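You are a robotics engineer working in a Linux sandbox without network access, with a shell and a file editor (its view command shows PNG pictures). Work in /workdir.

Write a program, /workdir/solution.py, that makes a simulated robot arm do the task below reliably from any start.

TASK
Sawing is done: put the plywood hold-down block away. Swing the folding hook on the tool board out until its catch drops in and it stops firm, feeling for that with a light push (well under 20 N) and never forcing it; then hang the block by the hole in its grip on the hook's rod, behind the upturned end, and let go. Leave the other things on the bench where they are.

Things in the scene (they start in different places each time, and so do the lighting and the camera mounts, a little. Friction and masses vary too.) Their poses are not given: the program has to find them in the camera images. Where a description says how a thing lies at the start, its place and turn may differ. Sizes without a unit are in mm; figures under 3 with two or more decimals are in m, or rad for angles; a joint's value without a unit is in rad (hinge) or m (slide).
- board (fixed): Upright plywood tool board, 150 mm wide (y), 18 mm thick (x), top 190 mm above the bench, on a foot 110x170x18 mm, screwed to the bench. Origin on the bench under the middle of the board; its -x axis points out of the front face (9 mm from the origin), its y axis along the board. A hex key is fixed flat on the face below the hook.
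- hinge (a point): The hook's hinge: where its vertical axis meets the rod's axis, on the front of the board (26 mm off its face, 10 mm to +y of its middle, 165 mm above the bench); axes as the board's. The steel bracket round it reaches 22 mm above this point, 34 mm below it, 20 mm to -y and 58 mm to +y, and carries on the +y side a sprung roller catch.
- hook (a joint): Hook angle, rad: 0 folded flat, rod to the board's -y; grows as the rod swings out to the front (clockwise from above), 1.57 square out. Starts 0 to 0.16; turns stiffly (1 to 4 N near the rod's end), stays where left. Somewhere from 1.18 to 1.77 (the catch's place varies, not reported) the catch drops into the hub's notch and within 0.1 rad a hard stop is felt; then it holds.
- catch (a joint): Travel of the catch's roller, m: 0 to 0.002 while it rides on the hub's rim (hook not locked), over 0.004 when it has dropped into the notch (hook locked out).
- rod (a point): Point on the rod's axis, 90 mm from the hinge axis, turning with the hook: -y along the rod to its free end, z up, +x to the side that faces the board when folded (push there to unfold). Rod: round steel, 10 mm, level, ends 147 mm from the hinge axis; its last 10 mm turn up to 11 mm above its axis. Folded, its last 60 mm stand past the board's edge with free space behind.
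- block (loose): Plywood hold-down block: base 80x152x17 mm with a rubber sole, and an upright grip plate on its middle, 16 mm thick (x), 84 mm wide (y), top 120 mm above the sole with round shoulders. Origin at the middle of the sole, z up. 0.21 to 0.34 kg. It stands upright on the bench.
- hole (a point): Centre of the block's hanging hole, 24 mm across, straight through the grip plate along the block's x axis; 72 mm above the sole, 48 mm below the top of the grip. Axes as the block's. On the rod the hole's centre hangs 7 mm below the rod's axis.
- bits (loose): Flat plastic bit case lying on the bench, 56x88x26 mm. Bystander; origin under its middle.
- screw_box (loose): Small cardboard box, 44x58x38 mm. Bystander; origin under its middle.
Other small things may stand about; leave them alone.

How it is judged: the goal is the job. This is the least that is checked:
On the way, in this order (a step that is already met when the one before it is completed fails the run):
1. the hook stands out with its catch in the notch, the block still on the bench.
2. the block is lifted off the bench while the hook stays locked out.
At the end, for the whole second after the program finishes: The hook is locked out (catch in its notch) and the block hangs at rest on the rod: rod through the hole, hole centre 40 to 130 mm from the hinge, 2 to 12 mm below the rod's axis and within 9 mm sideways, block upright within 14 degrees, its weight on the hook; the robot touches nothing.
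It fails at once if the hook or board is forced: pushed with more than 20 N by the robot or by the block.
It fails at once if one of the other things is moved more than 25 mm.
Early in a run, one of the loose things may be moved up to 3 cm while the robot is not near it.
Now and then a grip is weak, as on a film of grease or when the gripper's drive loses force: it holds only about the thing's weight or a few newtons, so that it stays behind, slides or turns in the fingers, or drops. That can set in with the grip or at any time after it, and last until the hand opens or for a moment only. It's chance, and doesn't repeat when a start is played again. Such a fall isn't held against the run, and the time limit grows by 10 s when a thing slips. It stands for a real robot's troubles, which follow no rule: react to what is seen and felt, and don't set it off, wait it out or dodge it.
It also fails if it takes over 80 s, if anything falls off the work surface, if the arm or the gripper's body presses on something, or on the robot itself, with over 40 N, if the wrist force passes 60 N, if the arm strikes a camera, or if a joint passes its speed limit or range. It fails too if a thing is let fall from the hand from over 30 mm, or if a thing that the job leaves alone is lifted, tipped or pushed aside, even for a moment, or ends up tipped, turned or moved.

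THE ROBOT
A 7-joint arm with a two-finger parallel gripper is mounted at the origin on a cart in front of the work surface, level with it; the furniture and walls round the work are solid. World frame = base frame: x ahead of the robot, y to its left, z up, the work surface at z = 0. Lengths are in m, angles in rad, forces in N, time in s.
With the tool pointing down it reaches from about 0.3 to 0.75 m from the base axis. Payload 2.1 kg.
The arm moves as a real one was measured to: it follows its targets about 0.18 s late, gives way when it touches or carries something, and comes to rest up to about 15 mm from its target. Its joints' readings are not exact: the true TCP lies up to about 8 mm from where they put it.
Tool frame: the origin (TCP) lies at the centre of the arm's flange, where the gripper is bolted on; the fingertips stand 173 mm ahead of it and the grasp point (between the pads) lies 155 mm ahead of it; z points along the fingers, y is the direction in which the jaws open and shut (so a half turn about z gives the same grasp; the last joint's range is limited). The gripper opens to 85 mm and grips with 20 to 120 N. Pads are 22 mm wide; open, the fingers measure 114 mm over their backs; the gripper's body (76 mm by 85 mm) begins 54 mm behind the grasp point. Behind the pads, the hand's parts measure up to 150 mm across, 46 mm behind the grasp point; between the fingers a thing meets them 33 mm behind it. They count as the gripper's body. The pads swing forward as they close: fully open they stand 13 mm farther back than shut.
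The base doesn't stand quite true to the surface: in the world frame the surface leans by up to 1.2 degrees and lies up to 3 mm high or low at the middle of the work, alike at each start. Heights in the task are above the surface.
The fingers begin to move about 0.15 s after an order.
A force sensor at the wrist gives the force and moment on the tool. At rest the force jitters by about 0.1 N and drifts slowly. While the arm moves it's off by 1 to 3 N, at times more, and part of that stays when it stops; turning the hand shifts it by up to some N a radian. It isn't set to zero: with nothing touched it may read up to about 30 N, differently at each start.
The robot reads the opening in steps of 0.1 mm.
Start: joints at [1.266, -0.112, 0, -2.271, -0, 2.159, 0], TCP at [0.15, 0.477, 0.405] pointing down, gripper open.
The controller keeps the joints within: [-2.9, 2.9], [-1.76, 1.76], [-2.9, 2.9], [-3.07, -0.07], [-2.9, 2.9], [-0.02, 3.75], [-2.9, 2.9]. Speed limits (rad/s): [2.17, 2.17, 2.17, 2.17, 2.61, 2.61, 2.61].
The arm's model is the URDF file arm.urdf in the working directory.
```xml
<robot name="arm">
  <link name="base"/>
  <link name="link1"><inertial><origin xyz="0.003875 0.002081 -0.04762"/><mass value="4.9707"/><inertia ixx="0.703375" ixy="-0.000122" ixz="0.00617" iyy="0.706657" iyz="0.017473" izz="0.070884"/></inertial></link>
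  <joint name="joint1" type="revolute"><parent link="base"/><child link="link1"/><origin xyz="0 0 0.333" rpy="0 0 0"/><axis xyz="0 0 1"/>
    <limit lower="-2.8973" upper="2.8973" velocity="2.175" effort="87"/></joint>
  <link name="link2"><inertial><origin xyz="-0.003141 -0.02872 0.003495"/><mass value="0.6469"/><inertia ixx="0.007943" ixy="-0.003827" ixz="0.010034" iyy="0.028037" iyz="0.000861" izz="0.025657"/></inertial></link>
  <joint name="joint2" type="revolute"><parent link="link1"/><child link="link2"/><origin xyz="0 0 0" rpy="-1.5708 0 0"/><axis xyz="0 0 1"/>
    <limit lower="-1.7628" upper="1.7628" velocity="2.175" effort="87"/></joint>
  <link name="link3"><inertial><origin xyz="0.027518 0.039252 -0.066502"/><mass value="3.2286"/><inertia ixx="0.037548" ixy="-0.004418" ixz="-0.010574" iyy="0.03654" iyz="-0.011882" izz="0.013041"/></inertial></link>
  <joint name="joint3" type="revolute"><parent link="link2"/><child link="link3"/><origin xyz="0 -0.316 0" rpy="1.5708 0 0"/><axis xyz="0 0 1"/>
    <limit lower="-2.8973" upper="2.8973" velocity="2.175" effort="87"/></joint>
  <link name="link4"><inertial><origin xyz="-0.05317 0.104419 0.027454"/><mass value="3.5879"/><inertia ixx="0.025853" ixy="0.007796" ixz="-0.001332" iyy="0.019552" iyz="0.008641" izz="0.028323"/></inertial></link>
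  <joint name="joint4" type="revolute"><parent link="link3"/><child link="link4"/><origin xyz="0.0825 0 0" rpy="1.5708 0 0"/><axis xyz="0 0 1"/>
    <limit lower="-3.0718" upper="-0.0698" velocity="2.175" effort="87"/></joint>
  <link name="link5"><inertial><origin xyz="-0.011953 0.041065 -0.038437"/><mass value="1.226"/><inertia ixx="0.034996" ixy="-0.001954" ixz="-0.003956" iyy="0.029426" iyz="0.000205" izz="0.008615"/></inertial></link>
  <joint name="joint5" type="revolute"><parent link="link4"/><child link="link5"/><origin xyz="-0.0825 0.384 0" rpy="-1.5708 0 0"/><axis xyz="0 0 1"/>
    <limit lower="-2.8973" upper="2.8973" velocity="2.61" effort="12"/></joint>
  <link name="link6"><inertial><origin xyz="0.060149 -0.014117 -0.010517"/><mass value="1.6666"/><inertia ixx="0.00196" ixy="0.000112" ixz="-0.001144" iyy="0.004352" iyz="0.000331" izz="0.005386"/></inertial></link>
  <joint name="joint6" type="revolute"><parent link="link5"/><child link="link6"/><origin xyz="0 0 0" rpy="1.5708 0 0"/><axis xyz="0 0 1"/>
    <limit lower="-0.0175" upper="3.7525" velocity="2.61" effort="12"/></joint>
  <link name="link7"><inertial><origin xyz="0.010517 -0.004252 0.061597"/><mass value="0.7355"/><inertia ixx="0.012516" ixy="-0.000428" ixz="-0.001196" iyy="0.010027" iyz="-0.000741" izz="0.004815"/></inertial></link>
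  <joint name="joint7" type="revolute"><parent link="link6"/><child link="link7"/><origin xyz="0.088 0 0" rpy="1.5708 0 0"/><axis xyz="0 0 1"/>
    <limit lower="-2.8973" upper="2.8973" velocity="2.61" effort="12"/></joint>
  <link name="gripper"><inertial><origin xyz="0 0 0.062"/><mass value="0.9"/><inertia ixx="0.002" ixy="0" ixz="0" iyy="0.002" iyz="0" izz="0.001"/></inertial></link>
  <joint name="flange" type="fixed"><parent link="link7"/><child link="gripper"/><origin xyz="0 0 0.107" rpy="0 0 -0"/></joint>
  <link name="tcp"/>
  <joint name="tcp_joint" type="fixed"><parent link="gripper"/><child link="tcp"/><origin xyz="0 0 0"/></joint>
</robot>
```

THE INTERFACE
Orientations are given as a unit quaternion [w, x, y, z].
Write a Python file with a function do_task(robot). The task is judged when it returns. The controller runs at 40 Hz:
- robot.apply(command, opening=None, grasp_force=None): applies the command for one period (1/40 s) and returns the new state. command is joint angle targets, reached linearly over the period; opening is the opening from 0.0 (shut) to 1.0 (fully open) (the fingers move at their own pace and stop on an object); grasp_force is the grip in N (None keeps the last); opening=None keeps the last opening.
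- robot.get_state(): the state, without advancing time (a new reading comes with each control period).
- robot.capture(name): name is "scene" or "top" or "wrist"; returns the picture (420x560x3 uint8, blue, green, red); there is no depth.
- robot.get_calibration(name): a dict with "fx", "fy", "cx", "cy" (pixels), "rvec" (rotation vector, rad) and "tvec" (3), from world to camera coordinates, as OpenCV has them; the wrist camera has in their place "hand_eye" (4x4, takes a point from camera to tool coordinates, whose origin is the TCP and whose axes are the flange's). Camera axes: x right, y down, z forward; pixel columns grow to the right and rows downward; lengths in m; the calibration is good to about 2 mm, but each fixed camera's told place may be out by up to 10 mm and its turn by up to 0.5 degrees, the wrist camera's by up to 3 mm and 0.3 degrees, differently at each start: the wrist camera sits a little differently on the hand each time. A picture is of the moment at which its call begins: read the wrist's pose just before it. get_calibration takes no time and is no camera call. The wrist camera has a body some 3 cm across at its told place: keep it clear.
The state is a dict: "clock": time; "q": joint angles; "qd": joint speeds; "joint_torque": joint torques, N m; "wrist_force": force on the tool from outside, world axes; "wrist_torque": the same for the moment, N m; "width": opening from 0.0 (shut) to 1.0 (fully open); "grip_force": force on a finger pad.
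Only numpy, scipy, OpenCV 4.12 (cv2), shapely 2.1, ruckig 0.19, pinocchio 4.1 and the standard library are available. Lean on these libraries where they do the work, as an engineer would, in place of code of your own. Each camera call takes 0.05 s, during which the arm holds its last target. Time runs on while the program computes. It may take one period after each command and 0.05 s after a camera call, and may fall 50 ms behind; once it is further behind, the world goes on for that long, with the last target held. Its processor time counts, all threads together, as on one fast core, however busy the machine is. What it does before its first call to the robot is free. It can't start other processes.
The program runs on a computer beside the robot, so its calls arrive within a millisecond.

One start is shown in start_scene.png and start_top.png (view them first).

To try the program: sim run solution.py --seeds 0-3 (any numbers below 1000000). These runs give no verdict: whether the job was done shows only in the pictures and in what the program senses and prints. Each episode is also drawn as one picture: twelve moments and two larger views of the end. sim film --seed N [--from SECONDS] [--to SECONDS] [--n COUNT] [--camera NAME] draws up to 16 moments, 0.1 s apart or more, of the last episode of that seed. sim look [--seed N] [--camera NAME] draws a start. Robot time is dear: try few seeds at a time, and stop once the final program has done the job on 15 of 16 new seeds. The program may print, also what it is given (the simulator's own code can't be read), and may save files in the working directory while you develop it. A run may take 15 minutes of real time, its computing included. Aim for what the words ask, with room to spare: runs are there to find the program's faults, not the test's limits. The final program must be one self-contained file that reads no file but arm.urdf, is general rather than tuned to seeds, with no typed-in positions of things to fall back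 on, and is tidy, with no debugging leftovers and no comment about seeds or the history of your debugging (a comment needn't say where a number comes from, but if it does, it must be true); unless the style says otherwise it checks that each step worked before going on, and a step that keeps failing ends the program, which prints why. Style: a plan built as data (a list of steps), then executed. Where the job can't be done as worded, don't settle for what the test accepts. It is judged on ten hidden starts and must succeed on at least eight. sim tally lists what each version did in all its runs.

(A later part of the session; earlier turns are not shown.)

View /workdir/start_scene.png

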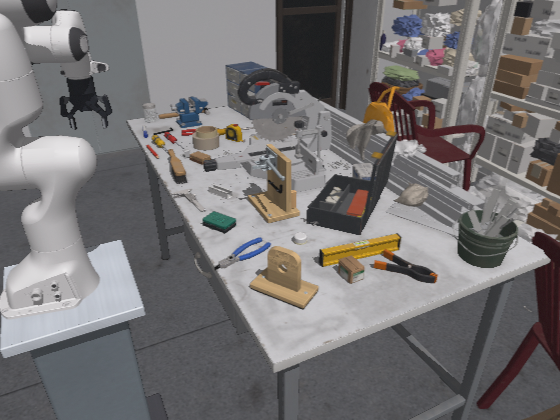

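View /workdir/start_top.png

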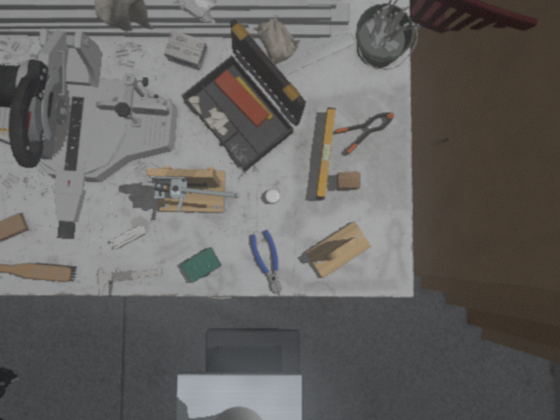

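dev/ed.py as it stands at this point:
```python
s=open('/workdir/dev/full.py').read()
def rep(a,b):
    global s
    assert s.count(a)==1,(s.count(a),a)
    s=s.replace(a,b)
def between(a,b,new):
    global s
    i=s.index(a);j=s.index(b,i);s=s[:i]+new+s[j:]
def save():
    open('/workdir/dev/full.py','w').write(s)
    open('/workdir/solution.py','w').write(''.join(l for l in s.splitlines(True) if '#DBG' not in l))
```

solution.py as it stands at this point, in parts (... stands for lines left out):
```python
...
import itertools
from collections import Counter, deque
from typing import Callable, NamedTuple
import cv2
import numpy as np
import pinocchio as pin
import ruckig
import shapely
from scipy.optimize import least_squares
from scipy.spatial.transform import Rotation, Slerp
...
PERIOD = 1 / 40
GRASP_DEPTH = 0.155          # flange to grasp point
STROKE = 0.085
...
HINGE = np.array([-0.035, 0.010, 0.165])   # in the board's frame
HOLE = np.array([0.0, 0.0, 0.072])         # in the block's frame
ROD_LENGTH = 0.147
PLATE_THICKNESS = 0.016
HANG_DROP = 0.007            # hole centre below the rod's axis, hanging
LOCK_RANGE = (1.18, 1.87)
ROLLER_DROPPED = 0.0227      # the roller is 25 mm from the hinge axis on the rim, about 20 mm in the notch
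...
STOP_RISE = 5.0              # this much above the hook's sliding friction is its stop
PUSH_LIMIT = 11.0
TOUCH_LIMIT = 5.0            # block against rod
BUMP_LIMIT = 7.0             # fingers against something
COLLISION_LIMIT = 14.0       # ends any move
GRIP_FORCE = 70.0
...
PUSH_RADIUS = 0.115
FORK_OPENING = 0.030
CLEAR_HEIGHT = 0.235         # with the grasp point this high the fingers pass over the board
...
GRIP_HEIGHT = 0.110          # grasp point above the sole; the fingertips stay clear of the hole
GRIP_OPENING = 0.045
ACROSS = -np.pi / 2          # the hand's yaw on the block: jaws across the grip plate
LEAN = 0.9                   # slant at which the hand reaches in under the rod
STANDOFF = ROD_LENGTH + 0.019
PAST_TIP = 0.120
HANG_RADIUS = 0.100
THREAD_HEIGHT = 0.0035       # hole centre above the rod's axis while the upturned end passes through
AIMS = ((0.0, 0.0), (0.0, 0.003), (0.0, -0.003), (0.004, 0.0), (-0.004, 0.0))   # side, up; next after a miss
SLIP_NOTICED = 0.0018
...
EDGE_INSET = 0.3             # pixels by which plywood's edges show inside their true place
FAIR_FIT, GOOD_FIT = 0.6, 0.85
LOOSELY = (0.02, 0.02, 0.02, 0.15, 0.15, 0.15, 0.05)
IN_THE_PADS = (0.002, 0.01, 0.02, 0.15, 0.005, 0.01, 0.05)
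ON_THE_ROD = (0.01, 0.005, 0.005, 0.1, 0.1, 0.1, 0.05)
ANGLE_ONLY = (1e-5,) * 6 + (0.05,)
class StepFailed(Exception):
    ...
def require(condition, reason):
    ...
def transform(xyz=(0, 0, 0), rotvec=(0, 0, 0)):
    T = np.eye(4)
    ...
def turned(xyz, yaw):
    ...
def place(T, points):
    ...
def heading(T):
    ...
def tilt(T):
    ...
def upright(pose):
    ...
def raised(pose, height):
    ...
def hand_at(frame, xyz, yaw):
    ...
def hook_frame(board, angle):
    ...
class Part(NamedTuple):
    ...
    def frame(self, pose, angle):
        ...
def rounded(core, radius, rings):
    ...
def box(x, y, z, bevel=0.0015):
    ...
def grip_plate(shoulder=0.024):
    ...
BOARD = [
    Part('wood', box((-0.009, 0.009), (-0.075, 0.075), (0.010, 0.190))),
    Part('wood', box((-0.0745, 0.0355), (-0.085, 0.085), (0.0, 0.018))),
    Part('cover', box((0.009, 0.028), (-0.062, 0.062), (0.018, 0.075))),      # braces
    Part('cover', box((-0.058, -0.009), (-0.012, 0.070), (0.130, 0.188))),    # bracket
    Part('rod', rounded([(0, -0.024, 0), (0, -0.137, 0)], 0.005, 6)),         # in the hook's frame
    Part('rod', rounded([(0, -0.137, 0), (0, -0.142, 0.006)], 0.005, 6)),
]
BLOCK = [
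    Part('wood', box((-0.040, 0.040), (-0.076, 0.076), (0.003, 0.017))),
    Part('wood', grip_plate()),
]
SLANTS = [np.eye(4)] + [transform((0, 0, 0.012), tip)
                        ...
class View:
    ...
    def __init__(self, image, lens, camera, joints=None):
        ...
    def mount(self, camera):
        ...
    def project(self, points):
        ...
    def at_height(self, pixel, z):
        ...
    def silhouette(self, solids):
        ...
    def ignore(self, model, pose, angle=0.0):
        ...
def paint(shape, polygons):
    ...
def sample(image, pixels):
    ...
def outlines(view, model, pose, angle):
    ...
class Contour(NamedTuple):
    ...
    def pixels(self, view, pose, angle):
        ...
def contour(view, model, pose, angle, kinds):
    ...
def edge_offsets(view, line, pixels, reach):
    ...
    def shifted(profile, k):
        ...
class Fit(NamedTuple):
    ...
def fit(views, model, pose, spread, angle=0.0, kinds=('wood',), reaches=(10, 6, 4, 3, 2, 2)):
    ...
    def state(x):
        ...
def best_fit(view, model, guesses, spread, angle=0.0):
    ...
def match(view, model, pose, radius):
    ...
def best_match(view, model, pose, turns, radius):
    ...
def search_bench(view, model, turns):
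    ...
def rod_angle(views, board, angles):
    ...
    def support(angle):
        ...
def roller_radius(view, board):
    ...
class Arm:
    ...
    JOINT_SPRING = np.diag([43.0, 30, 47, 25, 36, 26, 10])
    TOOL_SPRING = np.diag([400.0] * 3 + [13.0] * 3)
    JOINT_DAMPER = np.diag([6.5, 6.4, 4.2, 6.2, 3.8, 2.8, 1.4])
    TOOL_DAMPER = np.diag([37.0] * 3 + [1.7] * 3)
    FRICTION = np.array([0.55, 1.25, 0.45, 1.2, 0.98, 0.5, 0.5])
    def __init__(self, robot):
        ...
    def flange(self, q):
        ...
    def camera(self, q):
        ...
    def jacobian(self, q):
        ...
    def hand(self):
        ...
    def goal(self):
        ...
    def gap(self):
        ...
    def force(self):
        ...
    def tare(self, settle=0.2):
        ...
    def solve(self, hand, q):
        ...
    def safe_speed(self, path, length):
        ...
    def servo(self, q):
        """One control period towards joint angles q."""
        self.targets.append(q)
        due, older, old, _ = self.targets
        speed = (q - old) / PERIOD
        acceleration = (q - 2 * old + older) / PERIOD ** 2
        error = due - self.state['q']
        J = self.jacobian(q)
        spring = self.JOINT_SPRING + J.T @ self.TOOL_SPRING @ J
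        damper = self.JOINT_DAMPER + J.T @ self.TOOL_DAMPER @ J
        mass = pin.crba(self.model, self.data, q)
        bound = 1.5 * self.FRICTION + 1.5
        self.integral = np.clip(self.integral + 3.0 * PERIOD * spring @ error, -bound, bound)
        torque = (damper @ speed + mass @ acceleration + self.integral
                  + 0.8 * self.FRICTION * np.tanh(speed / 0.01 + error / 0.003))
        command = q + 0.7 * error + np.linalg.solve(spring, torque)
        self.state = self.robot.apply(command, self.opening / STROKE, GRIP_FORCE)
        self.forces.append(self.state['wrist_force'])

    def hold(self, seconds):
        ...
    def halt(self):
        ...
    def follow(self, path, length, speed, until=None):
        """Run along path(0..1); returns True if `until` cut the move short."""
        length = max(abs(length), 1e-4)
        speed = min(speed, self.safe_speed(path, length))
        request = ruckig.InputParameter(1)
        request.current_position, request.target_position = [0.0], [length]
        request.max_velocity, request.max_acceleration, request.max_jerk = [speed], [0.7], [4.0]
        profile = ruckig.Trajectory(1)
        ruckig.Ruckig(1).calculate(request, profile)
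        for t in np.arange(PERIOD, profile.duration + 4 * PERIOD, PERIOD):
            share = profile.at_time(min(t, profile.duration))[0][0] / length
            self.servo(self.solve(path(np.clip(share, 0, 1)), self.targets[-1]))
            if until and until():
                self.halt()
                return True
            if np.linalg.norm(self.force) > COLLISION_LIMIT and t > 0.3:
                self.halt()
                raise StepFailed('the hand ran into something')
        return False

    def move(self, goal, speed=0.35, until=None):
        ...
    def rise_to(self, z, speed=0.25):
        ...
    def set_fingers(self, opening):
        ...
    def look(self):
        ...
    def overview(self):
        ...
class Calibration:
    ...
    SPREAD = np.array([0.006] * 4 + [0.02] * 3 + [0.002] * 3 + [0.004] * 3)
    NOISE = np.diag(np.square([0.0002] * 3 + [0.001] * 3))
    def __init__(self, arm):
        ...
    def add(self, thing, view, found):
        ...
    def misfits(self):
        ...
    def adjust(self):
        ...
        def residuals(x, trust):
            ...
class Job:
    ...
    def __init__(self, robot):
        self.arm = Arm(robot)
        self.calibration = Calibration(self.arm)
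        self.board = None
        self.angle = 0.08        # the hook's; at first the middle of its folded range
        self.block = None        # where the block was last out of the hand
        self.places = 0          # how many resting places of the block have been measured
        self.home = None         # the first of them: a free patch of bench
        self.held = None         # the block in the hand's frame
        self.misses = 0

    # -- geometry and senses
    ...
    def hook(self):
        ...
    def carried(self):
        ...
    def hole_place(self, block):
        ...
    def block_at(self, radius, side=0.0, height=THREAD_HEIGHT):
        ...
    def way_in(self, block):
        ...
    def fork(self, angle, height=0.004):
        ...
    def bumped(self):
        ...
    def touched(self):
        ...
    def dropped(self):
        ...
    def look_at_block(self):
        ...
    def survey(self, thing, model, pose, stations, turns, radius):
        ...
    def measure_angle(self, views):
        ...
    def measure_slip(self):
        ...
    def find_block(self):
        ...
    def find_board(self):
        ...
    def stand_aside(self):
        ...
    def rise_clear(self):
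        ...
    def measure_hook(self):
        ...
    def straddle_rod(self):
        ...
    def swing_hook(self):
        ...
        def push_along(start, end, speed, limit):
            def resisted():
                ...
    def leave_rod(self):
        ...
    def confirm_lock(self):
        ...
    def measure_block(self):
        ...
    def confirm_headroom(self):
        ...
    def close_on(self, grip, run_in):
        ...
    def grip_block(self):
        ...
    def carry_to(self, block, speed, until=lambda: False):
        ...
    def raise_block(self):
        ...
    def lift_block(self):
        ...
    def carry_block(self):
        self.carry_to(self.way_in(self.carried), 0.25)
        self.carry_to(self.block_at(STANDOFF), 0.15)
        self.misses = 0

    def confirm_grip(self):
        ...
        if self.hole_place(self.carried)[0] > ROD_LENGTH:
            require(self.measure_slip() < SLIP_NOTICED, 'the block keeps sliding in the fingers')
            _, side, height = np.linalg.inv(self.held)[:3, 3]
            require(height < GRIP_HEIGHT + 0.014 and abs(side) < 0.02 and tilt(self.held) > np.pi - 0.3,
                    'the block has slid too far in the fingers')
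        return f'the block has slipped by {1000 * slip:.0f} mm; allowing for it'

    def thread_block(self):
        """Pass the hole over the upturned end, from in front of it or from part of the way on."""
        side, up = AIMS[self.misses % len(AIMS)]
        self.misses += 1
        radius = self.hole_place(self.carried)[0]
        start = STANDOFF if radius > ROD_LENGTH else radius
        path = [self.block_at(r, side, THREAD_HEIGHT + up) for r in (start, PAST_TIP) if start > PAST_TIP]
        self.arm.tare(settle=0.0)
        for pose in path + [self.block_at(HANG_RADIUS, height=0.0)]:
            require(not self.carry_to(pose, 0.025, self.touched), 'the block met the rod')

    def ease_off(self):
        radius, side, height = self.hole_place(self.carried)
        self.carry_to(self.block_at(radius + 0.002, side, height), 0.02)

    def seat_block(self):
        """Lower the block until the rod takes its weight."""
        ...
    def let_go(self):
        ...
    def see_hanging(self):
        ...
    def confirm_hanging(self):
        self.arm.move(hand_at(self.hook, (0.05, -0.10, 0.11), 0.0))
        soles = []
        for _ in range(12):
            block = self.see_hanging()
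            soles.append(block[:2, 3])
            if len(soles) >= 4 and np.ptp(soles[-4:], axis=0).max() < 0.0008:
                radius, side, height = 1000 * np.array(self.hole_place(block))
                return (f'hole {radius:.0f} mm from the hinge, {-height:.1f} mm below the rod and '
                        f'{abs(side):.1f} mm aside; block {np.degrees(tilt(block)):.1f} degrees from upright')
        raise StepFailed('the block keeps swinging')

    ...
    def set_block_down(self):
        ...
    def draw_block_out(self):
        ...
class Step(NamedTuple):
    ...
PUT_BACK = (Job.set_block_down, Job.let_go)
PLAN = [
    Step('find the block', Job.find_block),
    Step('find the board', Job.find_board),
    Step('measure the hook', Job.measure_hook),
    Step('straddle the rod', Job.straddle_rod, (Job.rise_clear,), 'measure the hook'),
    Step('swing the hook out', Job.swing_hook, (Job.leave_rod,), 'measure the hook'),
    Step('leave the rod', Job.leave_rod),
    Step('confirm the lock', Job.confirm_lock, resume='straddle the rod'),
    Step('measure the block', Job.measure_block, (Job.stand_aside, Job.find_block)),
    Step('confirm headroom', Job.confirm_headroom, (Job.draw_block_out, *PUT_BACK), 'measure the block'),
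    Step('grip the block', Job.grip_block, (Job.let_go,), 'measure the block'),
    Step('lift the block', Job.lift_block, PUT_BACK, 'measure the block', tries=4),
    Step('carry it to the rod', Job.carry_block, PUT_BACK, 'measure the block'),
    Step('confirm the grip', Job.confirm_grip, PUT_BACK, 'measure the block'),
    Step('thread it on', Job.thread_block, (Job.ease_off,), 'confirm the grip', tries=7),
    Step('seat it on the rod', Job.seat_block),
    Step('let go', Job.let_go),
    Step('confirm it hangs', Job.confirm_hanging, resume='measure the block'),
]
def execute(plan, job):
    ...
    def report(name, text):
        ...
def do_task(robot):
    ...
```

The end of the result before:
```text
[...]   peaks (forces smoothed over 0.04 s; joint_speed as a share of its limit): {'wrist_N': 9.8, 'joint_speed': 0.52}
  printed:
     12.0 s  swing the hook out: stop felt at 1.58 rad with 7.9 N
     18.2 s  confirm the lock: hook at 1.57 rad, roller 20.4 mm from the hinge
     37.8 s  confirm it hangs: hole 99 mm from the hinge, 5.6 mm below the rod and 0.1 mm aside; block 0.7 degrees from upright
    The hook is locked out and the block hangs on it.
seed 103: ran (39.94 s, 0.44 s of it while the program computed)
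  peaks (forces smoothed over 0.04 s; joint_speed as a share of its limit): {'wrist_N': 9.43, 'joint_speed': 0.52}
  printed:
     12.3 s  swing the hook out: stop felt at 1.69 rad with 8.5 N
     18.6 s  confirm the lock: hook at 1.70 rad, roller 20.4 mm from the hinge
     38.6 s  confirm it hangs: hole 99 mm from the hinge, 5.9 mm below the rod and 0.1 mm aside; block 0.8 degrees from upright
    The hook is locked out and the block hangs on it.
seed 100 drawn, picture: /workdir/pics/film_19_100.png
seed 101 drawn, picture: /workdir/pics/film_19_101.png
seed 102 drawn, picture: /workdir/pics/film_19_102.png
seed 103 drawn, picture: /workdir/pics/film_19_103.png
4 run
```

```bash
cd /workdir; cat > dev/e5.py <<'E'
from ed import *
between("    def thread_block","    def ease_off",'''    def threading_path(self):
        """Over the upturned end and along the rod, from in front of it or from part of the way on."""
        radius, side, height = self.hole_place(self.carried)
        if radius < ROD_LENGTH and height < 0:   # it has sunk onto the rod: slide it along as it is
            return [self.block_at(HANG_RADIUS, side, height)]
        side, up = AIMS[self.misses % len(AIMS)]
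        start = STANDOFF if radius > ROD_LENGTH else radius
        over_tip = [self.block_at(r, side, THREAD_HEIGHT + up) for r in (start, PAST_TIP) if start > PAST_TIP]
        return over_tip + [self.block_at(HANG_RADIUS, height=0.0)]

    def thread_block(self):
        path = self.threading_path()
        self.misses += 1
        self.arm.tare(settle=0.0)
        for pose in path:
            require(not self.carry_to(pose, 0.025, self.touched), 'the block met the rod')

''')
rep("for _ in range(12):\n            block","for _ in range(30):\n            block")
rep("        self.misses = 0\n\n    # -- geometry","        self.misses = 0          # attempts at threading with the block as it now sits\n\n    # -- geometry")
rep('''        self.targets.append(q)
        due, older, old, _ = self.targets
''','''        self.targets.append(q)
        due, older, old, _ = self.targets   # `due` is where the arm should be by now
''')
rep('''            if np.linalg.norm(self.force) > COLLISION_LIMIT and t > 0.3:
''','''            if t > 0.3 and np.linalg.norm(self.force) > COLLISION_LIMIT:   # a move may begin in contact
''')
save()
E
python3 dev/e5.py; awk 'length>120' solution.py; grep -n 'print(' solution.py; cat solution.py
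```

```text
980:        print(f"{job.arm.state['clock']:5.1f} s  {name}: {text}")
990:                print(f'Giving up: "{step.name}" failed {step.tries} times; {reason}.')
1002:    print('The hook is locked out and the block hangs on it.')
"""Swing a tool board's folding hook out to its catch and hang the hold-down block on it.

The top camera finds the board and the block roughly. The wrist camera then measures
them by their outlines, and the same pictures calibrate the joint readings and the
camera's mount. The hook's stop and the rod's contact with the block are felt.
The job itself is the list PLAN near the end of the file.
"""
import itertools
from collections import Counter, deque
from typing import Callable, NamedTuple

import cv2
import numpy as np
import pinocchio as pin
import ruckig
import shapely
from scipy.optimize import least_squares
from scipy.spatial.transform import Rotation, Slerp

# The robot.
PERIOD = 1 / 40
GRASP_DEPTH = 0.155          # flange to grasp point
STROKE = 0.085

# The things.
HINGE = np.array([-0.035, 0.010, 0.165])   # in the board's frame
HOLE = np.array([0.0, 0.0, 0.072])         # in the block's frame
ROD_LENGTH = 0.147
PLATE_THICKNESS = 0.016
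HANG_DROP = 0.007            # hole centre below the rod's axis, hanging
LOCK_RANGE = (1.18, 1.87)
ROLLER_DROPPED = 0.0227      # the roller is 25 mm from the hinge axis on the rim, about 20 mm in the notch

# Forces.
STOP_RISE = 5.0              # this much above the hook's sliding friction is its stop
PUSH_LIMIT = 11.0
TOUCH_LIMIT = 5.0            # block against rod
BUMP_LIMIT = 7.0             # fingers against something
COLLISION_LIMIT = 14.0       # ends any move
GRIP_FORCE = 70.0

# Swinging the hook.
PUSH_RADIUS = 0.115
FORK_OPENING = 0.030
CLEAR_HEIGHT = 0.235         # with the grasp point this high the fingers pass over the board

# Hanging the block.
GRIP_HEIGHT = 0.110          # grasp point above the sole; the fingertips stay clear of the hole
GRIP_OPENING = 0.045
ACROSS = -np.pi / 2          # the hand's yaw on the block: jaws across the grip plate
LEAN = 0.9                   # slant at which the hand reaches in under the rod
STANDOFF = ROD_LENGTH + 0.019
PAST_TIP = 0.120
HANG_RADIUS = 0.100
THREAD_HEIGHT = 0.0035       # hole centre above the rod's axis while the upturned end passes through
AIMS = ((0.0, 0.0), (0.0, 0.003), (0.0, -0.003), (0.004, 0.0), (-0.004, 0.0))   # side, up; next after a miss
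SLIP_NOTICED = 0.0018

# Fitting outlines.
EDGE_INSET = 0.3             # pixels by which plywood's edges show inside their true place
FAIR_FIT, GOOD_FIT = 0.6, 0.85
LOOSELY = (0.02, 0.02, 0.02, 0.15, 0.15, 0.15, 0.05)
IN_THE_PADS = (0.002, 0.01, 0.02, 0.15, 0.005, 0.01, 0.05)
ON_THE_ROD = (0.01, 0.005, 0.005, 0.1, 0.1, 0.1, 0.05)
ANGLE_ONLY = (1e-5,) * 6 + (0.05,)


class StepFailed(Exception):
    """A step did not do what it should; the message says how."""


def require(condition, reason):
    if not condition:
        raise StepFailed(reason)


# ---------------------------------------------------------------- frames

def transform(xyz=(0, 0, 0), rotvec=(0, 0, 0)):
    T = np.eye(4)
    T[:3, :3] = pin.exp3(np.array(rotvec, float))
    T[:3, 3] = xyz
    return T


def turned(xyz, yaw):
    return transform(xyz, (0, 0, yaw))


def place(T, points):
    return np.asarray(points) @ T[:3, :3].T + T[:3, 3]


def heading(T):
    return np.arctan2(T[1, 0], T[0, 0])


def tilt(T):
    return np.arccos(np.clip(T[2, 2], -1, 1))


def upright(pose):
    """The same place on a level bench, with that of the two opposite headings which faces away."""
    yaw = heading(pose)
    return turned((*pose[:2, 3], 0.0), yaw - np.pi * np.round(yaw / np.pi))


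def raised(pose, height):
    return transform((0, 0, height)) @ pose


def hand_at(frame, xyz, yaw):
    """Pose of the hand pointing down in `frame`, its x axis at `yaw`."""
    return frame @ turned(xyz, yaw) @ transform(rotvec=(np.pi, 0, 0))


def hook_frame(board, angle):
    """Frame on the hinge with the rod along its -y axis."""
    return board @ turned(HINGE, -angle)


# ---------------------------------------------------------------- shapes

class Part(NamedTuple):
    """A convex piece: 'wood' and 'rod' are fitted, 'cover' only hides what is behind it."""
    kind: str
    points: np.ndarray

    def frame(self, pose, angle):
        return hook_frame(pose, angle) if self.kind == 'rod' else pose


def rounded(core, radius, rings):
    lat, lon = np.meshgrid(np.linspace(-np.pi / 2, np.pi / 2, 2 * rings + 1),
                           np.arange(4 * rings) * np.pi / 2 / rings)
    ball = np.stack([np.cos(lat) * np.cos(lon), np.cos(lat) * np.sin(lon), np.sin(lat)], -1)
    ball = np.unique(ball.reshape(-1, 3).round(9), axis=0)
    return (np.asarray(core)[:, None] + radius * ball).reshape(-1, 3)


def box(x, y, z, bevel=0.0015):
    corners = itertools.product(*[(low + bevel, high - bevel) for low, high in (x, y, z)])
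    return rounded(list(corners), bevel, 2)


def grip_plate(shoulder=0.024):
    rim = [(0.042 - shoulder * (1 - np.cos(a)), 0.120 - shoulder * (1 - np.sin(a)))
           for a in np.linspace(0, np.pi / 2, 9)] + [(0.042, 0.015)]
    return np.array([(x, side * y, z) for y, z in rim for side in (-1, 1) for x in (-0.008, 0.008)])


BOARD = [
    Part('wood', box((-0.009, 0.009), (-0.075, 0.075), (0.010, 0.190))),
    Part('wood', box((-0.0745, 0.0355), (-0.085, 0.085), (0.0, 0.018))),
    Part('cover', box((0.009, 0.028), (-0.062, 0.062), (0.018, 0.075))),      # braces
    Part('cover', box((-0.058, -0.009), (-0.012, 0.070), (0.130, 0.188))),    # bracket
    Part('rod', rounded([(0, -0.024, 0), (0, -0.137, 0)], 0.005, 6)),         # in the hook's frame
    Part('rod', rounded([(0, -0.137, 0), (0, -0.142, 0.006)], 0.005, 6)),
]
BLOCK = [
    Part('wood', box((-0.040, 0.040), (-0.076, 0.076), (0.003, 0.017))),
    Part('wood', grip_plate()),
]
SLANTS = [np.eye(4)] + [transform((0, 0, 0.012), tip)
                        for tip in ((0.18, 0, 0), (-0.18, 0, 0), (0, 0.3, 0), (0, -0.3, 0))]


# ---------------------------------------------------------------- vision

class View:
    """A picture with its camera's pose and a map of what is coloured like plywood."""

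    def __init__(self, image, lens, camera, joints=None):
        self.focal = np.array([lens['fx'], lens['fy']])
        self.centre = np.array([lens['cx'], lens['cy']])
        self.joints = joints
        self.mount(camera)
        self.hidden = np.zeros(image.shape[:2], np.uint8)
        pixels = image[::4, ::4].reshape(-1, 3).astype(np.float32)
        high, low = pixels.max(1), pixels.min(1)
        white = np.median(pixels[(high - low < 0.22 * high) & (high > 60)], axis=0)
        self.colour = image.astype(np.float32) * (white.mean() / white)
        blue, green, red = cv2.split(self.colour)
        self.warmth = red - blue
        chroma = self.warmth / (red + green + blue + 1)
        hue = (green - blue) / np.maximum(self.warmth, 1)
        self.wood = ((chroma > 0.04) & (chroma < 0.34) & (hue > 0.33) & (hue < 1.25)
                     & (self.warmth > 10)).astype(np.float32)

    def mount(self, camera):
        self.camera = camera
        self.inverse = np.linalg.inv(camera)

    def project(self, points):
        p = place(self.inverse, points)
        return p[..., :2] / np.maximum(p[..., 2:], 0.01) * self.focal + self.centre

    def at_height(self, pixel, z):
        ray = self.camera[:3, :3] @ np.r_[(pixel - self.centre) / self.focal, 1]
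        return self.camera[:3, 3] + ray * (z - self.camera[2, 3]) / ray[2]

    def silhouette(self, solids):
        hulls = [cv2.convexHull(self.project(s).astype(np.float32))[:, 0] for s in solids]
        return paint(self.hidden.shape, hulls)

    def ignore(self, model, pose, angle=0.0):
        """Keep a known thing from being taken for another."""
        mask = self.silhouette(place(part.frame(pose, angle), part.points) for part in model)
        self.hidden |= mask
        self.wood[mask > 0] = 0


def paint(shape, polygons):
    mask = np.zeros(shape, np.uint8)
    for polygon in polygons:
        cv2.fillConvexPoly(mask, np.round(polygon * 8).astype(np.int32), 1, shift=3)
    return mask


def sample(image, pixels):
    pixels = pixels.astype(np.float32)
    return cv2.remap(image, pixels[..., 0], pixels[..., 1], cv2.INTER_LINEAR,
                     borderMode=cv2.BORDER_REPLICATE)


def outlines(view, model, pose, angle):
    """Each part's outline, as pixels and as points in the part's own frame."""
    result = []
    for part in model:
        pixels = view.project(place(part.frame(pose, angle), part.points)).astype(np.float32)
        hull = cv2.convexHull(pixels, returnPoints=False).ravel()
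        result.append((pixels[hull], part.points[hull]))
    return result


class Contour(NamedTuple):
    on_rod: np.ndarray
    points: np.ndarray
    normals: np.ndarray

    def pixels(self, view, pose, angle):
        return view.project(np.where(self.on_rod[:, None], place(hook_frame(pose, angle), self.points),
                                     place(pose, self.points)))


def contour(view, model, pose, angle, kinds):
    """Points, three pixels apart, along the stretches of the outline that should be in sight."""
    polygons = outlines(view, model, pose, angle)
    pieces = []
    for i, (part, (corners, solid)) in enumerate(zip(model, polygons)):
        if part.kind not in kinds:
            continue
        sides = np.roll(corners, -1, 0) - corners
        lengths = np.linalg.norm(sides, axis=1) + 1e-9
        ends = np.cumsum(lengths)
        along = np.arange(0, ends[-1], max(3.0, ends[-1] / 600))
        k = np.searchsorted(ends, along)
        share = (1 - (ends[k] - along) / lengths[k])[:, None]
        points = solid[k] + share * (np.roll(solid, -1, 0) - solid)[k]
        normals = np.c_[sides[k, 1], -sides[k, 0]] / lengths[k, None]
        piece = Contour(np.full(len(k), part.kind == 'rod'), points, normals)
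        others = [p[0] for j, p in enumerate(polygons)
                  if j != i and (part.kind == 'wood' or model[j].kind != 'wood')]
        blocked = paint(view.hidden.shape, others) | view.hidden
        blocked[:4] = blocked[-4:] = blocked[:, :4] = blocked[:, -4:] = 1
        outside = piece.pixels(view, pose, angle)[:, None] + normals[:, None] * [[1.5], [4.0]]
        clear = sample(blocked, outside).max(1) == 0
        pieces.append([column[clear] for column in piece])
    return Contour(*map(np.concatenate, zip(*pieces)))


def edge_offsets(view, line, pixels, reach):
    """Distance along each normal to the edge in the picture, and whether there is one."""
    t = np.arange(-reach - 2.5, reach + 2.51, 0.5)
    probes = pixels[:, None] + line.normals[:, None] * t[:, None]
    warmth, wood, colour = (sample(a, probes) for a in (view.warmth, view.wood, view.colour))
    t = t[4:-4]

    def shifted(profile, k):
        return profile[:, 4 + k:4 + k + len(t)]

    on_rod = line.on_rod[:, None]
    slope = np.where(on_rod, np.abs(shifted(colour, -1) - shifted(colour, 1)).mean(2),
                     np.maximum(shifted(warmth, -1) - shifted(warmth, 1), 0))
    strength = slope * (on_rod | ((shifted(wood, -4) > 0.5) & (shifted(wood, 4) < 0.5)))
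    peak = (np.sqrt(strength) * np.exp(-0.5 * (t / reach) ** 2)).argmax(1)
    weight = slope ** 2 * (np.abs(t - t[peak, None]) < 1.1)
    offsets = (weight * t).sum(1) / (weight.sum(1) + 1e-9) + np.where(line.on_rod, 0.0, EDGE_INSET)
    return offsets, strength[np.arange(len(peak)), peak] > 8


class Fit(NamedTuple):
    pose: np.ndarray
    angle: float
    support: float           # share of the outline that lies on an edge
    covariance: np.ndarray


def fit(views, model, pose, spread, angle=0.0, kinds=('wood',), reaches=(10, 6, 4, 3, 2, 2)):
    """Pull the outline onto the pictures' edges.

    `spread` is how far the pose may be off along and about its own axes, then the hook's angle.
    """
    def state(x):
        return pose @ transform(x[:3], x[3:6]), angle + x[6]

    prior = np.asarray(spread, float) ** -2
    x = np.zeros(7)
    for reach in reaches:
        rows = []
        nudged = [state(x + dx) for dx in np.eye(7) * 1e-5]
        for view in views:
            line = contour(view, model, *state(x), kinds)
            if len(line.points):
                pixels = line.pixels(view, *state(x))
                jacobian = [((line.pixels(view, *s) - pixels) * line.normals).sum(1) / 1e-5 for s in nudged]
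                rows.append((np.transpose(jacobian), *edge_offsets(view, line, pixels, reach)))
        if not rows:
            return Fit(pose, angle, 0.0, np.diag(1 / prior))
        J, offsets, found = map(np.concatenate, zip(*rows))
        dx = np.zeros(7)
        for _ in range(4):
            weight = found / (1 + ((offsets - J @ dx) / (0.25 * reach)) ** 2)
            covariance = np.linalg.inv(J.T * weight @ J + np.diag(prior))
            dx = covariance @ (J.T * weight @ offsets - prior * x)
        x = x + dx
    return Fit(*state(x), np.mean(found & (np.abs(offsets - J @ dx) < 1)), covariance)


def best_fit(view, model, guesses, spread, angle=0.0):
    """The first good fit from a series of starting poses, or else the best."""
    fits = []
    for guess in guesses:
        fits.append(fit([view], model, guess, spread, angle))
        if fits[-1].support > GOOD_FIT:
            break
    return max(fits, key=lambda f: f.support)


def match(view, model, pose, radius):
    """Slide the wooden silhouette up to `radius` over the bench; returns the best score and pose."""
    polygons = [p[0] for p in outlines(view, model, pose, 0.0)]
    anchor = place(pose, (0, 0, 0.03))
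    scale = view.focal[0] / place(view.inverse, anchor)[2]
    rim, shift = max(2, int(0.012 * scale)), int(radius * scale)
    low = np.floor(np.vstack(polygons).min(0)).astype(int) - rim
    size = np.ceil(np.vstack(polygons).max(0)).astype(int) + rim - low
    wood = paint(size[::-1], [p - low for p, part in zip(polygons, model) if part.kind == 'wood'])
    rest = paint(size[::-1], [p - low for p, part in zip(polygons, model) if part.kind != 'wood'])
    inside = wood > rest
    around = cv2.dilate(wood, np.ones((2 * rim + 1,) * 2, np.uint8)) > (wood | rest)
    template = (inside / inside.sum() - around / around.sum()).astype(np.float32)
    window = cv2.warpAffine(view.wood, np.float32(np.c_[np.eye(2), shift - low]),
                            (size + 2 * shift).tolist(), flags=cv2.INTER_NEAREST)
    _, score, _, best = cv2.minMaxLoc(cv2.matchTemplate(window, template, cv2.TM_CCORR))
    moved = view.at_height(view.project(anchor) + best - shift, anchor[2]) - anchor
    return score, transform(moved) @ pose


def best_match(view, model, pose, turns, radius):
    return max((match(view, model, pose @ turned((0, 0, 0), turn), radius) for turn in turns),
               key=lambda m: m[0])


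def search_bench(view, model, turns):
    """The best place for the model anywhere in the arm's reach."""
< truncated lines 370-687 >
...   self.board = self.calibration.poses['board']
        for view in views:
            view.mount(self.arm.camera(view.joints))
        return self.calibration.poses[thing], views

    def measure_angle(self, views):
        angle = rod_angle(views, self.board, self.angle + np.arange(-0.16, 0.161, 0.01))
        rod = fit(views, BOARD, self.board, ANGLE_ONLY, angle, ('rod',), (3, 2, 2))
        require(rod.support > 0.4, 'the rod does not match its pictures')
        self.angle = rod.angle

    def measure_slip(self):
        """Look at the block in the hand; returns how far its hole has moved there (infinite if unseen)."""
        view = self.look_at_block()
        hand = self.arm.hand
        pivot = transform((0, 0, GRIP_HEIGHT))
        guesses = (hand @ self.held @ pivot @ transform((0, 0, -sink), (turn, 0, 0)) @ np.linalg.inv(pivot)
                   for turn in (0.0, -0.12, 0.12, -0.3, 0.3) for sink in (0.0, 0.015))
        found = best_fit(view, BLOCK, guesses, IN_THE_PADS)
        held = np.linalg.inv(hand) @ found.pose
        if found.support < FAIR_FIT:
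            return np.inf
        dx, _, dz = place(held, HOLE) - place(self.held, HOLE)
        if np.hypot(dx, dz) > SLIP_NOTICED:
            self.held = held
        return np.hypot(dx, dz)

    # -- finding things

    def find_block(self):
        view = self.arm.overview()
        if self.board is not None:
            view.ignore(BOARD, self.board, self.angle)
        score, block = search_bench(view, BLOCK, np.linspace(-1.45, 1.45, 12))
        require(score > 0.6, 'no upright block in sight')
        self.block = block

    def find_board(self):
        view = self.arm.overview()
        view.ignore(BLOCK, self.block)
        score, self.board = search_bench(view, BOARD, np.linspace(-0.6, 0.6, 7))
        require(score > 0.6, 'no tool board in sight')

    def stand_aside(self):
        """Take the arm out of the top camera's view of the bench."""
        self.arm.rise_to(0.33)
        self.arm.move(hand_at(np.eye(4), (0.25, 0.30, 0.33), -0.7))

    def rise_clear(self):
        self.arm.rise_to(CLEAR_HEIGHT)

    # -- the hook

    def measure_hook(self):
        self.arm.opening = FORK_OPENING
        stations = [lambda board, p=p: hand_at(upright(board), p, np.pi / 2)
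                    for p in ((-0.16, 0.02, 0.31), (-0.08, -0.02, 0.28))]
        _, views = self.survey('board', BOARD, self.board, stations, np.linspace(-0.2, 0.2, 9), 0.05)
        self.measure_angle(views)

    def straddle_rod(self):
        self.arm.move(self.fork(self.angle, 0.05))
        self.arm.tare()
        require(not self.arm.move(self.fork(self.angle), 0.08, self.bumped), 'the fingers met the rod from above')

    def swing_hook(self):
        """Push the rod round, slowly where the catch may come, until the force rises at the stop."""
        arm = self.arm
        slack = (FORK_OPENING / 2 - 0.005) / PUSH_RADIUS   # the fork leads the rod by its play
        pushes = []

        def push_along(start, end, speed, limit):
            def resisted():
                x, y, _ = place(np.linalg.inv(hook_frame(self.board, 0.0)), arm.hand[:3, 3])
                self.angle = np.arctan2(-x, -y) - slack
                pushes.append(arm.force @ self.hook[:3, 0])
                return pushes[-1] > limit

            return arm.follow(lambda s: self.fork(start + s * (end - start)),
                              (end - start) * PUSH_RADIUS, speed, resisted)

        near_catch = max(LOCK_RANGE[0] - 0.05 + slack, self.angle)
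        require(not push_along(self.angle, near_catch, 0.055, PUSH_LIMIT), 'the hook jams before its catch')
        sliding = np.clip(np.median(pushes[-25:]), 2.5, PUSH_LIMIT - STOP_RISE)
        stopped = push_along(near_catch, LOCK_RANGE[1] + 0.08 + slack, 0.022, sliding + STOP_RISE)
        require(stopped, 'no stop was felt')
        return f'stop felt at {self.angle:.2f} rad with {pushes[-1]:.1f} N'

    def leave_rod(self):
        self.arm.move(self.fork(self.angle, 0.01), 0.06)
        self.rise_clear()

    def confirm_lock(self):
        stations = [lambda board, x=x: hand_at(hook_frame(board, self.angle), (x, -0.06, 0.085), 0.0)
                    for x in (0.0, 0.06, 0.115)]
        _, views = self.survey('board', BOARD, self.board, stations, [0.0], 0.02)
        self.measure_angle(views)
        radii = [r for r in (roller_radius(view, self.board) for view in views[:2]) if r]
        require(radii, "the catch's roller is not in sight")
        require(self.angle > LOCK_RANGE[0] - 0.03 and np.mean(radii) < ROLLER_DROPPED,
                'the catch is not in its notch')
        return f'hook at {self.angle:.2f} rad, roller {1000 * np.mean(radii):.1f} mm from the hinge'

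    # -- the block

    def measure_block(self):
        self.arm.opening = GRIP_OPENING
        self.places += 1
        aside = -0.10 if np.linalg.norm(self.block[:2, 3]) > 0.45 else 0.10   # keep off the robot's base
        stations = [lambda block, p=p: hand_at(upright(block), p, ACROSS)
                    for p in ((0.4 * aside, -0.06, 0.28), (aside, -0.06, CLEAR_HEIGHT), (0, -0.02, CLEAR_HEIGHT))]
        block, _ = self.survey(f'block at place {self.places}', BLOCK, upright(self.block), stations,
                               np.linspace(-0.8, 0.8, 17), 0.10)
        require(block[2, 3] < 0.045 and tilt(block) < 0.6, 'the block does not stand on the bench')
        self.block = block if block[0, 0] > 0 else block @ turned((0, 0, 0), np.pi)
        if self.home is None:
            self.home = self.block

    def confirm_headroom(self):
        hand = place(self.block, box((-0.075, 0.075), (-0.042, 0.042), (0.15, 0.18)))
        rod = place(self.hook, [(0, 0, 0), (0, -ROD_LENGTH, 0)])
        require(shapely.MultiPoint(hand[:, :2]).convex_hull.distance(shapely.LineString(rod[:, :2])) > 0.012,
                'the rod is in the way of the hand')

    def close_on(self, grip, run_in):
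        arm = self.arm
        arm.move(grip @ transform((0, 0, -run_in)))
        arm.tare()
        require(not arm.move(grip, 0.08, self.bumped), 'the fingers met something on the way in')
        arm.tare()
        self.held = np.linalg.inv(arm.hand) @ self.block
        arm.set_fingers(0.0)
        require(abs(arm.gap - PLATE_THICKNESS) < 0.003, 'the fingers did not close on the grip plate')

    def grip_block(self):
        self.close_on(hand_at(self.block, (0, 0, GRIP_HEIGHT), ACROSS), 0.04)

    def carry_to(self, block, speed, until=lambda: False):
        """Move the held block to a pose; returns True if `until` cut the move short."""
        stopped = self.arm.move(block @ np.linalg.inv(self.held), speed, lambda: self.dropped() or until())
        require(not self.dropped(), 'the block fell from the fingers')
        return stopped

    def raise_block(self):
        self.carry_to(raised(self.carried, self.block_at(STANDOFF)[2, 3] - self.carried[2, 3]), 0.2)

    def lift_block(self):
        self.carry_to(raised(self.carried, 0.02), 0.08)
        require(self.measure_slip() < 2 * SLIP_NOTICED, 'the block slid in the fingers')
        require(self.arm.state['grip_force'] > GRIP_FORCE / 2, 'the grip has gone weak')
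        self.raise_block()

    def carry_block(self):
        self.carry_to(self.way_in(self.carried), 0.25)
        self.carry_to(self.block_at(STANDOFF), 0.15)
        self.misses = 0

    def confirm_grip(self):
        """A block that has shifted a little and then stays put is hung as it now sits."""
        slip = self.measure_slip()
        require(not self.dropped(), 'the block fell from the fingers')
        if slip < SLIP_NOTICED:
            return None
        self.misses = 0
        if self.hole_place(self.carried)[0] > ROD_LENGTH:
            require(self.measure_slip() < SLIP_NOTICED, 'the block keeps sliding in the fingers')
            _, side, height = np.linalg.inv(self.held)[:3, 3]
            require(height < GRIP_HEIGHT + 0.014 and abs(side) < 0.02 and tilt(self.held) > np.pi - 0.3,
                    'the block has slid too far in the fingers')
        return f'the block has slipped by {1000 * slip:.0f} mm; allowing for it'

    def threading_path(self):
        """Over the upturned end and along the rod, from in front of it or from part of the way on."""
        radius, side, height = self.hole_place(self.carried)
        if radius < ROD_LENGTH and height < 0:   # it has sunk onto the rod: slide it along as it is
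            return [self.block_at(HANG_RADIUS, side, height)]
        side, up = AIMS[self.misses % len(AIMS)]
        start = STANDOFF if radius > ROD_LENGTH else radius
        over_tip = [self.block_at(r, side, THREAD_HEIGHT + up) for r in (start, PAST_TIP) if start > PAST_TIP]
        return over_tip + [self.block_at(HANG_RADIUS, height=0.0)]

    def thread_block(self):
        path = self.threading_path()
        self.misses += 1
        self.arm.tare(settle=0.0)
        for pose in path:
            require(not self.carry_to(pose, 0.025, self.touched), 'the block met the rod')

    def ease_off(self):
        radius, side, height = self.hole_place(self.carried)
        self.carry_to(self.block_at(radius + 0.002, side, height), 0.02)

    def seat_block(self):
        """Lower the block until the rod takes its weight."""
        self.arm.tare()
        self.arm.move(self.block_at(HANG_RADIUS, height=-HANG_DROP - 0.003) @ np.linalg.inv(self.held), 0.01,
                      lambda: self.arm.force[2] > 1.8)

    def let_go(self):
        if self.held is not None:
            self.block, self.held = self.carried, None
        self.arm.set_fingers(GRIP_OPENING)
        self.arm.move(self.arm.goal @ transform((0, 0, -0.05)), 0.12)
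        self.rise_clear()

    def see_hanging(self):
        guesses = (self.block_at(r, height=-HANG_DROP) for r in (HANG_RADIUS, 0.085, 0.115))
        found = best_fit(self.look_at_block(), BLOCK, guesses, ON_THE_ROD)
        radius, side, height = self.hole_place(found.pose)
        require(found.support > FAIR_FIT and 0.05 < radius < 0.128 and abs(side) < 0.008
                and abs(height + HANG_DROP) < 0.005 and tilt(found.pose) < 0.2,
                'the block is not hanging on the rod')
        return found.pose

    def confirm_hanging(self):
        self.arm.move(hand_at(self.hook, (0.05, -0.10, 0.11), 0.0))
        soles = []
        for _ in range(30):
            block = self.see_hanging()
            soles.append(block[:2, 3])
            if len(soles) >= 4 and np.ptp(soles[-4:], axis=0).max() < 0.0008:
                radius, side, height = 1000 * np.array(self.hole_place(block))
                return (f'hole {radius:.0f} mm from the hinge, {-height:.1f} mm below the rod and '
                        f'{abs(side):.1f} mm aside; block {np.degrees(tilt(block)):.1f} degrees from upright')
        raise StepFailed('the block keeps swinging')

    # -- after a slip or a fall

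    def set_block_down(self):
        """Stand a block that is still in the fingers on the spot just left, or else on its first one."""
        if self.held is None or self.dropped():
            return
        spot = self.block
        if np.linalg.norm((self.carried - spot)[:3, 3]) > 0.04:
            spot = self.home
            self.raise_block()
            if self.hole_place(self.carried)[1] * np.sign(self.hole_place(spot)[1]) < 0.05:
                self.carry_to(self.way_in(self.carried), 0.15)
                self.carry_to(self.way_in(spot), 0.15)
            self.carry_to(raised(spot, 0.09), 0.25)
            self.carry_to(raised(spot, 0.04), 0.2)
        self.arm.tare()
        self.carry_to(raised(spot, -0.003), 0.035, lambda: self.arm.force[2] > 4.0)

    def draw_block_out(self):
        """Grip a block that stands under the rod with the hand aslant, and draw it out sideways."""
        outward = self.hook[:3, 0] * (1 if self.hole_place(self.block)[1] > -0.02 else -1)
        grip = hand_at(self.block, (0, 0, GRIP_HEIGHT), ACROSS)
        grip = grip @ transform(rotvec=(0, -LEAN * np.sign(grip[:3, 0] @ outward), 0))
        above = grip @ transform((0, 0, -0.09))
        self.arm.move(raised(above, CLEAR_HEIGHT - above[2, 3]))
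        self.close_on(grip, 0.09)
        self.carry_to(raised(self.carried, 0.012), 0.06)
        self.carry_to(raised(transform(0.08 * outward) @ self.carried, 0.025), 0.08)


# ---------------------------------------------------------------- the plan

class Step(NamedTuple):
    """If `action` fails, the `recovery` actions run and the plan goes on at `resume` (or this step)."""
    name: str
    action: Callable
    recovery: tuple = ()
    resume: str = ''
    tries: int = 3


PUT_BACK = (Job.set_block_down, Job.let_go)

PLAN = [
    Step('find the block', Job.find_block),
    Step('find the board', Job.find_board),
    Step('measure the hook', Job.measure_hook),
    Step('straddle the rod', Job.straddle_rod, (Job.rise_clear,), 'measure the hook'),
    Step('swing the hook out', Job.swing_hook, (Job.leave_rod,), 'measure the hook'),
    Step('leave the rod', Job.leave_rod),
    Step('confirm the lock', Job.confirm_lock, resume='straddle the rod'),
    Step('measure the block', Job.measure_block, (Job.stand_aside, Job.find_block)),
    Step('confirm headroom', Job.confirm_headroom, (Job.draw_block_out, *PUT_BACK), 'measure the block'),
    Step('grip the block', Job.grip_block, (Job.let_go,), 'measure the block'),
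    Step('lift the block', Job.lift_block, PUT_BACK, 'measure the block', tries=4),
    Step('carry it to the rod', Job.carry_block, PUT_BACK, 'measure the block'),
    Step('confirm the grip', Job.confirm_grip, PUT_BACK, 'measure the block'),
    Step('thread it on', Job.thread_block, (Job.ease_off,), 'confirm the grip', tries=7),
    Step('seat it on the rod', Job.seat_block),
    Step('let go', Job.let_go),
    Step('confirm it hangs', Job.confirm_hanging, resume='measure the block'),
]


def execute(plan, job):
    names = [step.name for step in plan]
    failures = Counter()
    index = 0

    def report(name, text):
        print(f"{job.arm.state['clock']:5.1f} s  {name}: {text}")

    while index < len(plan):
        step = plan[index]
        try:
            outcome = step.action(job)
        except StepFailed as reason:
            report(step.name, f'failed, {reason}')
            failures[step.name] += 1
            if failures[step.name] >= step.tries:
                print(f'Giving up: "{step.name}" failed {step.tries} times; {reason}.')
                return
            for action in step.recovery:
                try:
                    action(job)
                except StepFailed as setback:
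                    report(step.name, f'while recovering, {setback}')
            index = names.index(step.resume or step.name)
        else:
            if outcome:
                report(step.name, outcome)
            index += 1
    print('The hook is locked out and the block hangs on it.')


def do_task(robot):
    execute(PLAN, Job(robot))
```

```bash
cd /workdir; cat > dev/e6.py <<'E'
from ed import *
rep('''        self.arm.tare()
        self.arm.move(self.block_at(HANG_RADIUS, height=-HANG_DROP - 0.003) @ np.linalg.inv(self.held), 0.01,
                      lambda: self.arm.force[2] > 1.8)
''','''        arm = self.arm
        arm.tare()
        already_resting = arm.zero[2] > self.empty_handed - 1.0
        felt = self.carry_to(self.block_at(HANG_RADIUS, height=-HANG_DROP - 0.003), 0.01, lambda: arm.force[2] > 1.8)
        require(felt or already_resting, 'the rod did not take the weight')
''')
rep('''        self.held = np.linalg.inv(arm.hand) @ self.block
''','''        self.empty_handed = arm.zero[2]
        self.held = np.linalg.inv(arm.hand) @ self.block
''')
rep('''        self.misses = 0          #''','''        self.empty_handed = 0.0  # the upward force read just before gripping
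        self.misses = 0          #''')
rep('''        self.arm.set_fingers(GRIP_OPENING)
''','''        self.arm.set_fingers(GRIP_OPENING)
        require(self.arm.gap > GRIP_OPENING - 0.01, 'the fingers did not open')
''')
rep("Step('seat it on the rod', Job.seat_block),","Step('seat it on the rod', Job.seat_block, resume='confirm the grip'),")
rep('"""The same place on a level bench, with that of the two opposite headings which faces away."""','"""The same place on a level bench, turned half round if its x axis points towards the robot."""')
save()
E
python3 dev/e6.py; awk 'length>120' solution.py; sim run solution.py --seeds 200-203; sim run solution.py --seeds 204-207
```

```text
seed 200: ran (38.04 s, 0.29 s of it while the program computed)
  peaks (forces smoothed over 0.04 s; joint_speed as a share of its limit): {'wrist_N': 9.28, 'joint_speed': 0.52}
  printed:
     11.2 s  swing the hook out: stop felt at 1.48 rad with 7.7 N
     17.3 s  confirm the lock: hook at 1.48 rad, roller 20.5 mm from the hinge
     36.7 s  confirm it hangs: hole 100 mm from the hinge, 5.6 mm below the rod and 0.3 mm aside; block 0.7 degrees from upright
    The hook is locked out and the block hangs on it.
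seed 201: ran (37.83 s, 0.38 s of it while the program computed)
  peaks (forces smoothed over 0.04 s; joint_speed as a share of its limit): {'wrist_N': 9.88, 'joint_speed': 0.53}
  printed:
     11.4 s  swing the hook out: stop felt at 1.49 rad with 8.3 N
     17.6 s  confirm the lock: hook at 1.49 rad, roller 20.4 mm from the hinge
     36.5 s  confirm it hangs: hole 100 mm from the hinge, 5.1 mm below the rod and 0.1 mm aside; block 0.8 degrees from upright
    The hook is locked out and the block hangs on it.
seed 202: ran (38.76 s, 0.28 s of it while the program computed)
  peaks (forces smoothed over 0.04 s; joint_speed as a share of its limit): {'wrist_N': 9.45, 'joint_speed': 0.52}
  printed:
     11.5 s  swing the hook out: stop felt at 1.51 rad with 8.4 N
     17.7 s  confirm the lock: hook at 1.53 rad, roller 20.3 mm from the hinge
     37.4 s  confirm it hangs: hole 100 mm from the hinge, 5.5 mm below the rod and 0.9 mm aside; block 1.4 degrees from upright
    The hook is locked out and the block hangs on it.
seed 203: ran (37.81 s, 0.53 s of it while the program computed)
  peaks (forces smoothed over 0.04 s; joint_speed as a share of its limit): {'wrist_N': 10.57, 'joint_speed': 0.52}
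  printed:
     10.8 s  swing the hook out: stop felt at 1.31 rad with 7.7 N
     17.0 s  confirm the lock: hook at 1.32 rad, roller 20.4 mm from the hinge
     28.7 s  confirm the grip: the block has slipped by 5 mm; allowing for it
     36.5 s  confirm it hangs: hole 100 mm from the hinge, 5.3 mm below the rod and 0.1 mm aside; block 0.7 degrees from upright
    The hook is locked out and the block hangs on it.
seed 200 drawn, picture: /workdir/pics/film_23_200.png
seed 201 drawn, picture: /workdir/pics/film_23_201.png
seed 202 drawn, picture: /workdir/pics/film_23_202.png
seed 203 drawn, picture: /workdir/pics/film_23_203.png
4 run
seed 204: ran (39.78 s, 0.33 s of it while the program computed)
  peaks (forces smoothed over 0.04 s; joint_speed as a share of its limit): {'wrist_N': 9.67, 'joint_speed': 0.52}
  printed:
     12.1 s  swing the hook out: stop felt at 1.64 rad with 8.6 N
     18.2 s  confirm the lock: hook at 1.65 rad, roller 20.4 mm from the hinge
     38.4 s  confirm it hangs: hole 99 mm from the hinge, 5.3 mm below the rod and 0.2 mm aside; block 1.1 degrees from upright
    The hook is locked out and the block hangs on it.
seed 205: ran (36.9 s, 0.38 s of it while the program computed)
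  peaks (forces smoothed over 0.04 s; joint_speed as a share of its limit): {'wrist_N': 9.17, 'joint_speed': 0.52}
  printed:
     10.2 s  swing the hook out: stop felt at 1.27 rad with 8.0 N
     16.3 s  confirm the lock: hook at 1.25 rad, roller 20.5 mm from the hinge
     35.5 s  confirm it hangs: hole 99 mm from the hinge, 4.9 mm below the rod and 0.1 mm aside; block 0.7 degrees from upright
    The hook is locked out and the block hangs on it.
seed 206: ran (37.72 s, 0.34 s of it while the program computed)
  peaks (forces smoothed over 0.04 s; joint_speed as a share of its limit): {'wrist_N': 9.71, 'joint_speed': 0.52}
  printed:
     10.7 s  swing the hook out: stop felt at 1.39 rad with 8.4 N
     16.9 s  confirm the lock: hook at 1.38 rad, roller 21.8 mm from the hinge
     36.4 s  confirm it hangs: hole 99 mm from the hinge, 5.0 mm below the rod and 0.3 mm aside; block 1.1 degrees from upright
    The hook is locked out and the block hangs on it.
seed 207: ran (38.93 s, 0.31 s of it while the program computed)
  peaks (forces smoothed over 0.04 s; joint_speed as a share of its limit): {'wrist_N': 9.17, 'joint_speed': 0.52}
  printed:
     11.3 s  swing the hook out: stop felt at 1.53 rad with 8.1 N
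     17.4 s  confirm the lock: hook at 1.51 rad, roller 20.6 mm from the hinge
     37.6 s  confirm it hangs: hole 100 mm from the hinge, 5.1 mm below the rod and 0.4 mm aside; block 0.7 degrees from upright
    The hook is locked out and the block hangs on it.
seed 204 drawn, picture: /workdir/pics/film_27_204.png
seed 205 drawn, picture: /workdir/pics/film_27_205.png
seed 206 drawn, picture: /workdir/pics/film_27_206.png
seed 207 drawn, picture: /workdir/pics/film_27_207.png
4 run
```

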